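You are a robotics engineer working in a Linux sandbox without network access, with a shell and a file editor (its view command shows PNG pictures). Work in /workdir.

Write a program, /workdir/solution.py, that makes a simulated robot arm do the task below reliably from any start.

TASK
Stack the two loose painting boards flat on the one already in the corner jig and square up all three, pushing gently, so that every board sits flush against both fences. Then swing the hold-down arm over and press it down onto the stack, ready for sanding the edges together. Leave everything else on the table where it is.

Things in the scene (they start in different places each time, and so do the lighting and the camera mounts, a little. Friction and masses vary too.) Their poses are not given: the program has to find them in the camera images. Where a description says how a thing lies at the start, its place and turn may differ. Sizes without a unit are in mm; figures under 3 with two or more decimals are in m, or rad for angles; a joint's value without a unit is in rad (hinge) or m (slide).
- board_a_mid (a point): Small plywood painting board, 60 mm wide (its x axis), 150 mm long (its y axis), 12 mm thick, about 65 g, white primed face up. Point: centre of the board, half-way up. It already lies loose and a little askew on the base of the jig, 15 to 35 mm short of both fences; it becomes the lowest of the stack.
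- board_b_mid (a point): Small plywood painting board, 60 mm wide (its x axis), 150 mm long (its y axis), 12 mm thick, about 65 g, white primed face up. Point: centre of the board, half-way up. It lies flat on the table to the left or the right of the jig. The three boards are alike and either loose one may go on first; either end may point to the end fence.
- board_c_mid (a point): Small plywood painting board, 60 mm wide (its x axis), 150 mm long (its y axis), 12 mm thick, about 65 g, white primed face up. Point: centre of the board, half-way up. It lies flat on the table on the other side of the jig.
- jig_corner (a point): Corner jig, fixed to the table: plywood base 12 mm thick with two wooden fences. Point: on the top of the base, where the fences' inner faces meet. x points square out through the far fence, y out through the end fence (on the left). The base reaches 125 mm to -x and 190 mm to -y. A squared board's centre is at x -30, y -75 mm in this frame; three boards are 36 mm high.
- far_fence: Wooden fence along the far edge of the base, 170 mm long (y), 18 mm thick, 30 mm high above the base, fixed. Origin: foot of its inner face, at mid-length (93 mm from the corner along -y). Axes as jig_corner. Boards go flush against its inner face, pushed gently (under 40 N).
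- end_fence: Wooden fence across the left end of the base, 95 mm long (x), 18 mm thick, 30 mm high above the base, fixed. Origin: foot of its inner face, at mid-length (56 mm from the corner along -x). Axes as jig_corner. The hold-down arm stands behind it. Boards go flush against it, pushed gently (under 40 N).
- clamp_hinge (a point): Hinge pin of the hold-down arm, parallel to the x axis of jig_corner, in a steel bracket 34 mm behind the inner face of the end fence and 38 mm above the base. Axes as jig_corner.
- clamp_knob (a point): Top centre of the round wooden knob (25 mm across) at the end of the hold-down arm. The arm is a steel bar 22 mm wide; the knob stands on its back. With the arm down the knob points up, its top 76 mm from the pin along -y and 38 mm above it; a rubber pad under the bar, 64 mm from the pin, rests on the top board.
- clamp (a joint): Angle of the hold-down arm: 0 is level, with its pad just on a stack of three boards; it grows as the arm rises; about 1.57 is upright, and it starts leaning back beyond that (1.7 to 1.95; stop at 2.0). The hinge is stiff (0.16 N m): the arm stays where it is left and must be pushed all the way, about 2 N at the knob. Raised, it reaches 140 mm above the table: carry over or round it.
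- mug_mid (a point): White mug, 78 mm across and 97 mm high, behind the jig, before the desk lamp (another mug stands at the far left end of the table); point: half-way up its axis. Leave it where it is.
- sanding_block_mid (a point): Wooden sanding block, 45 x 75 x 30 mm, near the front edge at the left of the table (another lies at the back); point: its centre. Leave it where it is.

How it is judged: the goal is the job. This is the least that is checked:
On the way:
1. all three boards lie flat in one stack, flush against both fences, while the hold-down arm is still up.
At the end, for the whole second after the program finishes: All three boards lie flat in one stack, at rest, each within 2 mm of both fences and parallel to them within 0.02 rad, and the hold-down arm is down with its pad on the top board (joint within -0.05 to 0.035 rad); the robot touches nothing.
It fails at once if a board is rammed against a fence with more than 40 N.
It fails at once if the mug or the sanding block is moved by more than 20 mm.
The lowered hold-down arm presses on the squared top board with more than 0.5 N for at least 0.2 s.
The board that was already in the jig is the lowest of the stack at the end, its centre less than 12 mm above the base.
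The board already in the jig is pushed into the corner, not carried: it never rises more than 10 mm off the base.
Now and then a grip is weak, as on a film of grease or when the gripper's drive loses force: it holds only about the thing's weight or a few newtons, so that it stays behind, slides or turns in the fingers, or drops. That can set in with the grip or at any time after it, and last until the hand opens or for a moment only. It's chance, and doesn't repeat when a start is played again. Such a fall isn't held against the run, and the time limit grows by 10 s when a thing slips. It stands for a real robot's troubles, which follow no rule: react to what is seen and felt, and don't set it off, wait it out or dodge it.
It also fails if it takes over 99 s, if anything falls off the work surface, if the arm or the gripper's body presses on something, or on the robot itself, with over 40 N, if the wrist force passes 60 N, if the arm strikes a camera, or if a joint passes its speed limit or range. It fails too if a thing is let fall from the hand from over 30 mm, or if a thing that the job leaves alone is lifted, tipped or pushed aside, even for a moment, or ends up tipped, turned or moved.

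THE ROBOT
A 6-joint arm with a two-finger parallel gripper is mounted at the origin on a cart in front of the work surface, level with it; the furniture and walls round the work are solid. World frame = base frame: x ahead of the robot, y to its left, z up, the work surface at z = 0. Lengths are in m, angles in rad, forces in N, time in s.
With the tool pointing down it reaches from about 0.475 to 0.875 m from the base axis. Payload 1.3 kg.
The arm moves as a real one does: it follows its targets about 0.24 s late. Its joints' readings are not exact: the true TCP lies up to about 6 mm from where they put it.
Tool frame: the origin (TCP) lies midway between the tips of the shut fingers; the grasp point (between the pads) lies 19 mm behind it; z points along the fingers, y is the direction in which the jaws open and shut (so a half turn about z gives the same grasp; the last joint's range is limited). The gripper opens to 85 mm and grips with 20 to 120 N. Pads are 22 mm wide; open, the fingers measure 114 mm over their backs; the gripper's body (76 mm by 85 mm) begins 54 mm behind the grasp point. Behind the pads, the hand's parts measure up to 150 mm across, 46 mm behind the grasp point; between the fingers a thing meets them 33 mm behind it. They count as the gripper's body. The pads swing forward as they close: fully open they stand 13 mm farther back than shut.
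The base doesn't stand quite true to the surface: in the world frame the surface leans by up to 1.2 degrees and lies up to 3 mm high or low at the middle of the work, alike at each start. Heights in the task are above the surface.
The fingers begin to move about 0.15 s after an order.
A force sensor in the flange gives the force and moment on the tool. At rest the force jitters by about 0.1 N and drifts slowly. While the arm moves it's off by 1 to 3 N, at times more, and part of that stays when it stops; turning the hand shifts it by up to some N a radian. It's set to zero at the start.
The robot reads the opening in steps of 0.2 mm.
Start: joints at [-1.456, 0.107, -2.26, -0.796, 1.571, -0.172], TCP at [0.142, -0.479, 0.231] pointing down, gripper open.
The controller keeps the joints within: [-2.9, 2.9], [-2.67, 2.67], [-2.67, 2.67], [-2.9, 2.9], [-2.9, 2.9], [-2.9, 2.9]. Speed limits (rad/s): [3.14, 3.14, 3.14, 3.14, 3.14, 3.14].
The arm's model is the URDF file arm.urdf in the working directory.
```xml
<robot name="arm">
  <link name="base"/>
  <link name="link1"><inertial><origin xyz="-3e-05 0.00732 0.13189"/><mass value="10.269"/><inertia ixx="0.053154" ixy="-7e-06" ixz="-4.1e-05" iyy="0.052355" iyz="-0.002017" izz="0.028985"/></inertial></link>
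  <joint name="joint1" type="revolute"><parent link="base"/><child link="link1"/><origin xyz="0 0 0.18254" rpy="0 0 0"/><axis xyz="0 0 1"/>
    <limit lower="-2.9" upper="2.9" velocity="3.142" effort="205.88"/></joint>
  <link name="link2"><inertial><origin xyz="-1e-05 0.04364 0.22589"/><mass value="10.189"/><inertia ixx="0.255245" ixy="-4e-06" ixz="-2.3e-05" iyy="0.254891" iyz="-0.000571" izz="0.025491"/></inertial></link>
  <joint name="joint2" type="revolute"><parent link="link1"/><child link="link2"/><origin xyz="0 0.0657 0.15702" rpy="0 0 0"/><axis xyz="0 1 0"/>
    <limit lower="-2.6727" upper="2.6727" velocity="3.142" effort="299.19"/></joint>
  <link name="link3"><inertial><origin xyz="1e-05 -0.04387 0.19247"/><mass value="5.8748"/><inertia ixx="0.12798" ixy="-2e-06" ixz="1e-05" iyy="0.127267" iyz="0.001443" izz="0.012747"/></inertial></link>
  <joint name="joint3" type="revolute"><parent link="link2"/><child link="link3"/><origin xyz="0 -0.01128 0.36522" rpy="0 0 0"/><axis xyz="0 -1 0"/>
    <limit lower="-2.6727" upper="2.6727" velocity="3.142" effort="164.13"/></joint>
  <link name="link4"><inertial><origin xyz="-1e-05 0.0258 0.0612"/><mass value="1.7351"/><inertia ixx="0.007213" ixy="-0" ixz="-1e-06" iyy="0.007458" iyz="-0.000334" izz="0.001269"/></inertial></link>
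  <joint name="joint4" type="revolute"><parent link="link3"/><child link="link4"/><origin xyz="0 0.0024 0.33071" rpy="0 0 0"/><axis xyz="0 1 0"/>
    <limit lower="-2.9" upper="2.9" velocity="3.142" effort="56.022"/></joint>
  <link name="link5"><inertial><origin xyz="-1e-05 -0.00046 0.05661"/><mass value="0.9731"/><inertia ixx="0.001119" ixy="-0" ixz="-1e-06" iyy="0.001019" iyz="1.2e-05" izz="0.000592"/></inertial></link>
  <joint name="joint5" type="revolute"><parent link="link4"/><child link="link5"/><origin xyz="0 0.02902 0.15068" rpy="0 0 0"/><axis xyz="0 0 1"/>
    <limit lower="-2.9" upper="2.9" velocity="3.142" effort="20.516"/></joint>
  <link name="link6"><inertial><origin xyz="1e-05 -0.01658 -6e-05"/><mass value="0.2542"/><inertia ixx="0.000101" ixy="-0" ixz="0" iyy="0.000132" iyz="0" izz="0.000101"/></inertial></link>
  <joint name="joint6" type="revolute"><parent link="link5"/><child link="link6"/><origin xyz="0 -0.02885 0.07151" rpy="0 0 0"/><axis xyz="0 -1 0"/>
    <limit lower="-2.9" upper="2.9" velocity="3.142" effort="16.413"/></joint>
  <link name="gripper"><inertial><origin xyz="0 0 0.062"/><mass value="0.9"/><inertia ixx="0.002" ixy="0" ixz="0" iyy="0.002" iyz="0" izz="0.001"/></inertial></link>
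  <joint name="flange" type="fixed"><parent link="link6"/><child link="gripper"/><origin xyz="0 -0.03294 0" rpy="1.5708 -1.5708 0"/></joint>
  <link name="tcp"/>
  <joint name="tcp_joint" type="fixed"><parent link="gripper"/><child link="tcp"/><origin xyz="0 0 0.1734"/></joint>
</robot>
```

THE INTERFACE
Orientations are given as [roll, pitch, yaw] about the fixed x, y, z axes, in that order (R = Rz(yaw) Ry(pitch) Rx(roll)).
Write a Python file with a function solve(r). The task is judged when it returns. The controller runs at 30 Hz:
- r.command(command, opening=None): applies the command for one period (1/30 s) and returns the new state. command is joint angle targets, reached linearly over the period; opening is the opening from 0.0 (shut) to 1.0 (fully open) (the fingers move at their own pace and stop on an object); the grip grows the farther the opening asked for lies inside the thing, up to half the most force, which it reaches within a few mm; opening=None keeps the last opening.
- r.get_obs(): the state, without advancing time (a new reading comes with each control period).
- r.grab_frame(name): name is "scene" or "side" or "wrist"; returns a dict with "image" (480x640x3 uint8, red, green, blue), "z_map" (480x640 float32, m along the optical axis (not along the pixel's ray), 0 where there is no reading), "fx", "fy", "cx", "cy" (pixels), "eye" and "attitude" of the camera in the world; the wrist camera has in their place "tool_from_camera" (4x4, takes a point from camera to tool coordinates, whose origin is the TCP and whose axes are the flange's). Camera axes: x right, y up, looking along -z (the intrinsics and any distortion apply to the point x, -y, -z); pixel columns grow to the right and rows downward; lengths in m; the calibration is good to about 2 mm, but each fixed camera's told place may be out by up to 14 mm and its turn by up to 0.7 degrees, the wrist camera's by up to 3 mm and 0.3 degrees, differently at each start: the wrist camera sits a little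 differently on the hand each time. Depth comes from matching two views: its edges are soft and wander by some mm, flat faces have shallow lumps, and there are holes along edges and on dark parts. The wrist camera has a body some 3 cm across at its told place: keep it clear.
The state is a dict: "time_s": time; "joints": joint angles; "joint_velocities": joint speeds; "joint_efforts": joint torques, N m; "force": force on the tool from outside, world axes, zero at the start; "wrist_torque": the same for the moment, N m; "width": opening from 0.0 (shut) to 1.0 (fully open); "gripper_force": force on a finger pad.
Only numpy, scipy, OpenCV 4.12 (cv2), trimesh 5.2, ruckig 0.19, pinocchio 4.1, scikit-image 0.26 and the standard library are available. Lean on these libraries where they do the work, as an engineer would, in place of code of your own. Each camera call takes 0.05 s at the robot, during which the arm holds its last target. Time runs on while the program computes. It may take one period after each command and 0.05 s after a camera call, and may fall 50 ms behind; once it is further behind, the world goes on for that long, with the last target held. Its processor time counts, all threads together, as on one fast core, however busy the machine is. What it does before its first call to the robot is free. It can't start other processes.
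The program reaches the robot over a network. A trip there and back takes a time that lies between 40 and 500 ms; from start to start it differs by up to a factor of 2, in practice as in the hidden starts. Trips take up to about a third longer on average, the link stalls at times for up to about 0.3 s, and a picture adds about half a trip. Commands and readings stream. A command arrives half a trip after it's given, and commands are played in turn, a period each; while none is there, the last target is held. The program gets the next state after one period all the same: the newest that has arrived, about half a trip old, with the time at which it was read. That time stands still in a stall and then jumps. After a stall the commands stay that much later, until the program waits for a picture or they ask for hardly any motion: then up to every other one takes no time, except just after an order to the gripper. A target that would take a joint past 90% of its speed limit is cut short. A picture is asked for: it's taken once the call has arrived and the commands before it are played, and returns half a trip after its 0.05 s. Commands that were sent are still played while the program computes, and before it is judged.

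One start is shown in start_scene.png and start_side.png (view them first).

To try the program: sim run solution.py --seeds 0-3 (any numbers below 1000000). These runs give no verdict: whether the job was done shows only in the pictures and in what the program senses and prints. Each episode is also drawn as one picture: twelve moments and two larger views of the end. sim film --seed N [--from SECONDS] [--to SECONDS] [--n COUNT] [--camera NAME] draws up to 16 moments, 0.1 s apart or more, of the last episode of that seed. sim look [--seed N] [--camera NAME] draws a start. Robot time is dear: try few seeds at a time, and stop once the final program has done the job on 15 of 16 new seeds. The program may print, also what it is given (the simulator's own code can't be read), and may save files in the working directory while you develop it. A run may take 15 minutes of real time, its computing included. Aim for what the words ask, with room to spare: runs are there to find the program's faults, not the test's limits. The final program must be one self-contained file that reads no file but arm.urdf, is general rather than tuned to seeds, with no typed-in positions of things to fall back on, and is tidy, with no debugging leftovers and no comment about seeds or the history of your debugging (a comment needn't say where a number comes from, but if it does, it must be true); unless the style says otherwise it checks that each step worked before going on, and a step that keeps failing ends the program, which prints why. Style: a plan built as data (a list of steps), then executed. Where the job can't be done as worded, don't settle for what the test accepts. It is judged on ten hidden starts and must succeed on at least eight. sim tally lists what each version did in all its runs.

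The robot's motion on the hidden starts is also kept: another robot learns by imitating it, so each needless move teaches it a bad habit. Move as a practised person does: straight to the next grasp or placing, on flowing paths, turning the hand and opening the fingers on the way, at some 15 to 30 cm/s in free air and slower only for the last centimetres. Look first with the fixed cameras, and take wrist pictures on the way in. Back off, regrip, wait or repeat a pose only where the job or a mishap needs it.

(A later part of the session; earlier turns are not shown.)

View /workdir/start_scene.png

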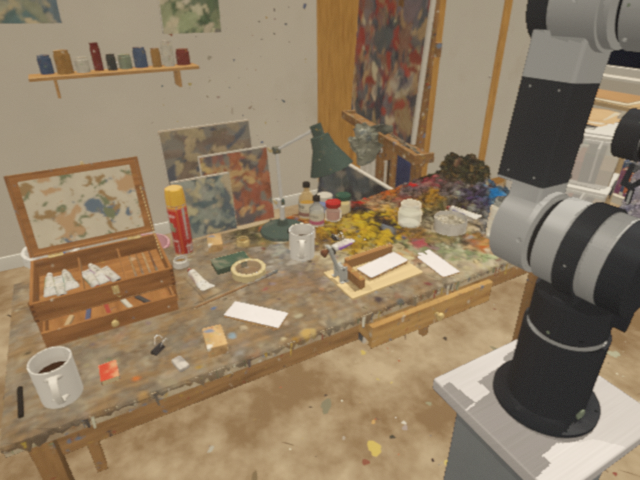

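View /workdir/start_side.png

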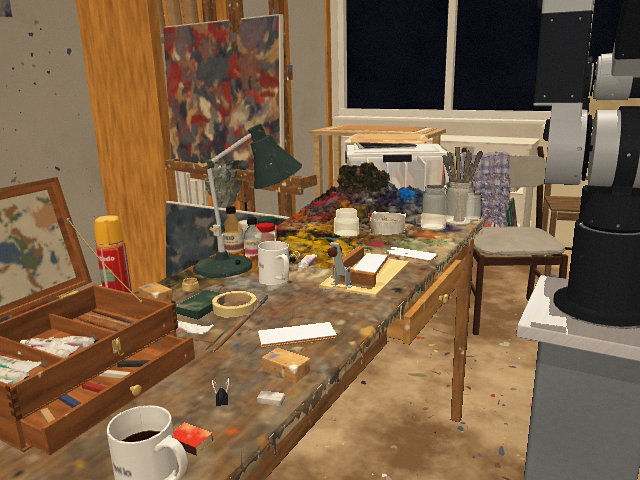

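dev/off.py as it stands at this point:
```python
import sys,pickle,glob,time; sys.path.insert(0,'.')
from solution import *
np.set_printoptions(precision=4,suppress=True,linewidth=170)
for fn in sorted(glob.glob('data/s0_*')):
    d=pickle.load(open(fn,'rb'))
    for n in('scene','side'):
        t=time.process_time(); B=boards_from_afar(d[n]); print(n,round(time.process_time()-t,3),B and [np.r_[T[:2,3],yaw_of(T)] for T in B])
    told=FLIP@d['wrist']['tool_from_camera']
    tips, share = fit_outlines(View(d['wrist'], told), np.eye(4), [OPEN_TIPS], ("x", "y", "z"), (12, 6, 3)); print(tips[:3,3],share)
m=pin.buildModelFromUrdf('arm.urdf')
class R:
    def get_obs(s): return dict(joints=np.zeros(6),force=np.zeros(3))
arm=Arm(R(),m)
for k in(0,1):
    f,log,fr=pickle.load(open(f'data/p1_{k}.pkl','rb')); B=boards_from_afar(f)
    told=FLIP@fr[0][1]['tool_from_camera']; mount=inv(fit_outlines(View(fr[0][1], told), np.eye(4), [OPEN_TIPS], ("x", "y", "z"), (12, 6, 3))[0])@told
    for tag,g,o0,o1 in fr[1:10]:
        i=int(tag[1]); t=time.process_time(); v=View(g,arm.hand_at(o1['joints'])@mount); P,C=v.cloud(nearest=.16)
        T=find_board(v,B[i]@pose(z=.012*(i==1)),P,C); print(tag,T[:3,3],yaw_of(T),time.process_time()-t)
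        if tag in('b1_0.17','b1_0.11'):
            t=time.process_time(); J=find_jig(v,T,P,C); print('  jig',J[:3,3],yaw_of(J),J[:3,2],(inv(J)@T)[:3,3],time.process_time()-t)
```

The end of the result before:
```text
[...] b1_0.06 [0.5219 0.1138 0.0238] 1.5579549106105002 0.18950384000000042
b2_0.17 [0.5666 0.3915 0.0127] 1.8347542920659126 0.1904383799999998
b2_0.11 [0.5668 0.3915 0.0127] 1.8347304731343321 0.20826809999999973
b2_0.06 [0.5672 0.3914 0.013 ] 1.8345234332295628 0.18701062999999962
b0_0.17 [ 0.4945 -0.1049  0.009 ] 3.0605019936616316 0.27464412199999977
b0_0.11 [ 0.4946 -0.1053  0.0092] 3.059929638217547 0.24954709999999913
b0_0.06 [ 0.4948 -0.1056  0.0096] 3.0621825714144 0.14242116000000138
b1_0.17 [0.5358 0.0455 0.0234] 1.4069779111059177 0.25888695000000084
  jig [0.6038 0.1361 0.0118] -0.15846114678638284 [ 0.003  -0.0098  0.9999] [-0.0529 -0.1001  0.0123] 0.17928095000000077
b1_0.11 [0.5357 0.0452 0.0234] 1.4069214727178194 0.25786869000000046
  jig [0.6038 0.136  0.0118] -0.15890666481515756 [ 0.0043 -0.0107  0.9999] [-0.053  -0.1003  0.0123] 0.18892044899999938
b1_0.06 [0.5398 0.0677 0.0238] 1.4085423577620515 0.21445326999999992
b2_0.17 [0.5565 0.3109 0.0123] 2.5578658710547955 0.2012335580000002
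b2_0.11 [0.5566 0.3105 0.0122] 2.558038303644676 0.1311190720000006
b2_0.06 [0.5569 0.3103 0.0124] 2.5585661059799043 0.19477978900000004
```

```bash
cd /workdir; env | grep -i thread; OMP_NUM_THREADS=1 OPENBLAS_NUM_THREADS=1 python -m cProfile -s tottime dev/off.py | grep -A22 "function calls"; OMP_NUM_THREADS=1 OPENBLAS_NUM_THREADS=1 python dev/off.py | tail -32 | head -16
```

```text
         1247839 function calls (1230179 primitive calls) in 6.204 seconds

   Ordered by: internal time

   ncalls  tottime  percall  cumtime  percall filename:lineno(function)
      674    0.597    0.001    0.597    0.001 {matchTemplate}
    16432    0.574    0.000    0.579    0.000 solution.py:58(apply)
       32    0.419    0.013    0.809    0.025 solution.py:282(cloud)
    93/89    0.226    0.002    0.236    0.003 {built-in method _imp.create_dynamic}
       36    0.220    0.006    1.019    0.028 solution.py:390(match_template)
     8158    0.202    0.000    0.838    0.000 solution.py:273(project)
    15608    0.195    0.000    0.195    0.000 {method 'reduce' of 'numpy.ufunc' objects}
     8248    0.172    0.000    0.342    0.000 _linalg.py:557(inv)
    10102    0.154    0.000    0.172    0.000 shape_base.py:380(stack)
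     2100    0.133    0.000    0.973    0.000 solution.py:321(pixels)
        8    0.117    0.015    0.117    0.015 {built-in method _pickle.load}
      512    0.100    0.000    0.100    0.000 {built-in method marshal.loads}
     1432    0.089    0.000    0.089    0.000 solution.py:375(box)
       14    0.088    0.006    1.291    0.092 solution.py:424(boards_from_afar)
       90    0.078    0.001    0.080    0.001 _index_tricks_impl.py:344(__getitem__)
     2100    0.071    0.000    0.071    0.000 {remap}
    15001    0.069    0.000    0.069    0.000 {method 'astype' of 'numpy.ndarray' objects}
       32    0.067    0.002    0.067    0.002 {method 'nonzero' of 'numpy.ndarray' objects}
[-0.0005 -0.0006  0.0004] 1.0
scene 0.086 [array([ 0.48  , -0.21  ,  0.1309]), array([0.525 , 0.085 , 1.5708]), array([0.56  , 0.385 , 1.8326])]
side 0.075 [array([ 0.495 , -0.2   ,  0.3927]), array([0.535 , 0.065 , 1.7017]), array([0.575 , 0.39  , 1.8326])]
[-0.0022 -0.0014 -0.0001] 1.0
scene 0.079 [array([ 0.49  , -0.105 ,  3.0107]), array([0.545 , 0.04  , 1.4399]), array([0.56 , 0.315, 2.618])]
side 0.071 [array([ 0.5 , -0.12,  0.  ]), array([0.555 , 0.03  , 1.4399]), array([0.57  , 0.295 , 2.4871])]
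[-0.0002 -0.0005 -0.0032] 0.9791666666666666
scene 0.089 [array([ 0.525 , -0.185 ,  1.8326]), array([0.54  , 0.03  , 1.4399]), array([0.5   , 0.365 , 1.1781])]
side 0.07 [array([ 0.515 , -0.19  ,  1.8326]), array([0.53  , 0.03  , 1.4399]), array([0.485 , 0.36  , 1.1781])]
[ 0.0014 -0.0012 -0.002 ] 1.0
b0_0.17 [ 0.4956 -0.1975  0.007 ] 0.1402767726355262 0.12714875900000022
b0_0.11 [ 0.4954 -0.198   0.0073] 0.14105755853058655 0.14765733899999978
b0_0.06 [ 0.4956 -0.1985  0.0078] 0.13978701837802424 0.13935360099999983
b1_0.17 [0.5214 0.1144 0.023 ] 1.558715444045411 0.12743093000000005
  jig [0.5839 0.2169 0.0116] -0.030315644681618865 [ 0.0074 -0.0107  0.9999] [-0.0595 -0.1042  0.0121] 0.11747115899999994
b1_0.11 [0.5215 0.114  0.0233] 1.5580438999059831 0.13817716000000013
```

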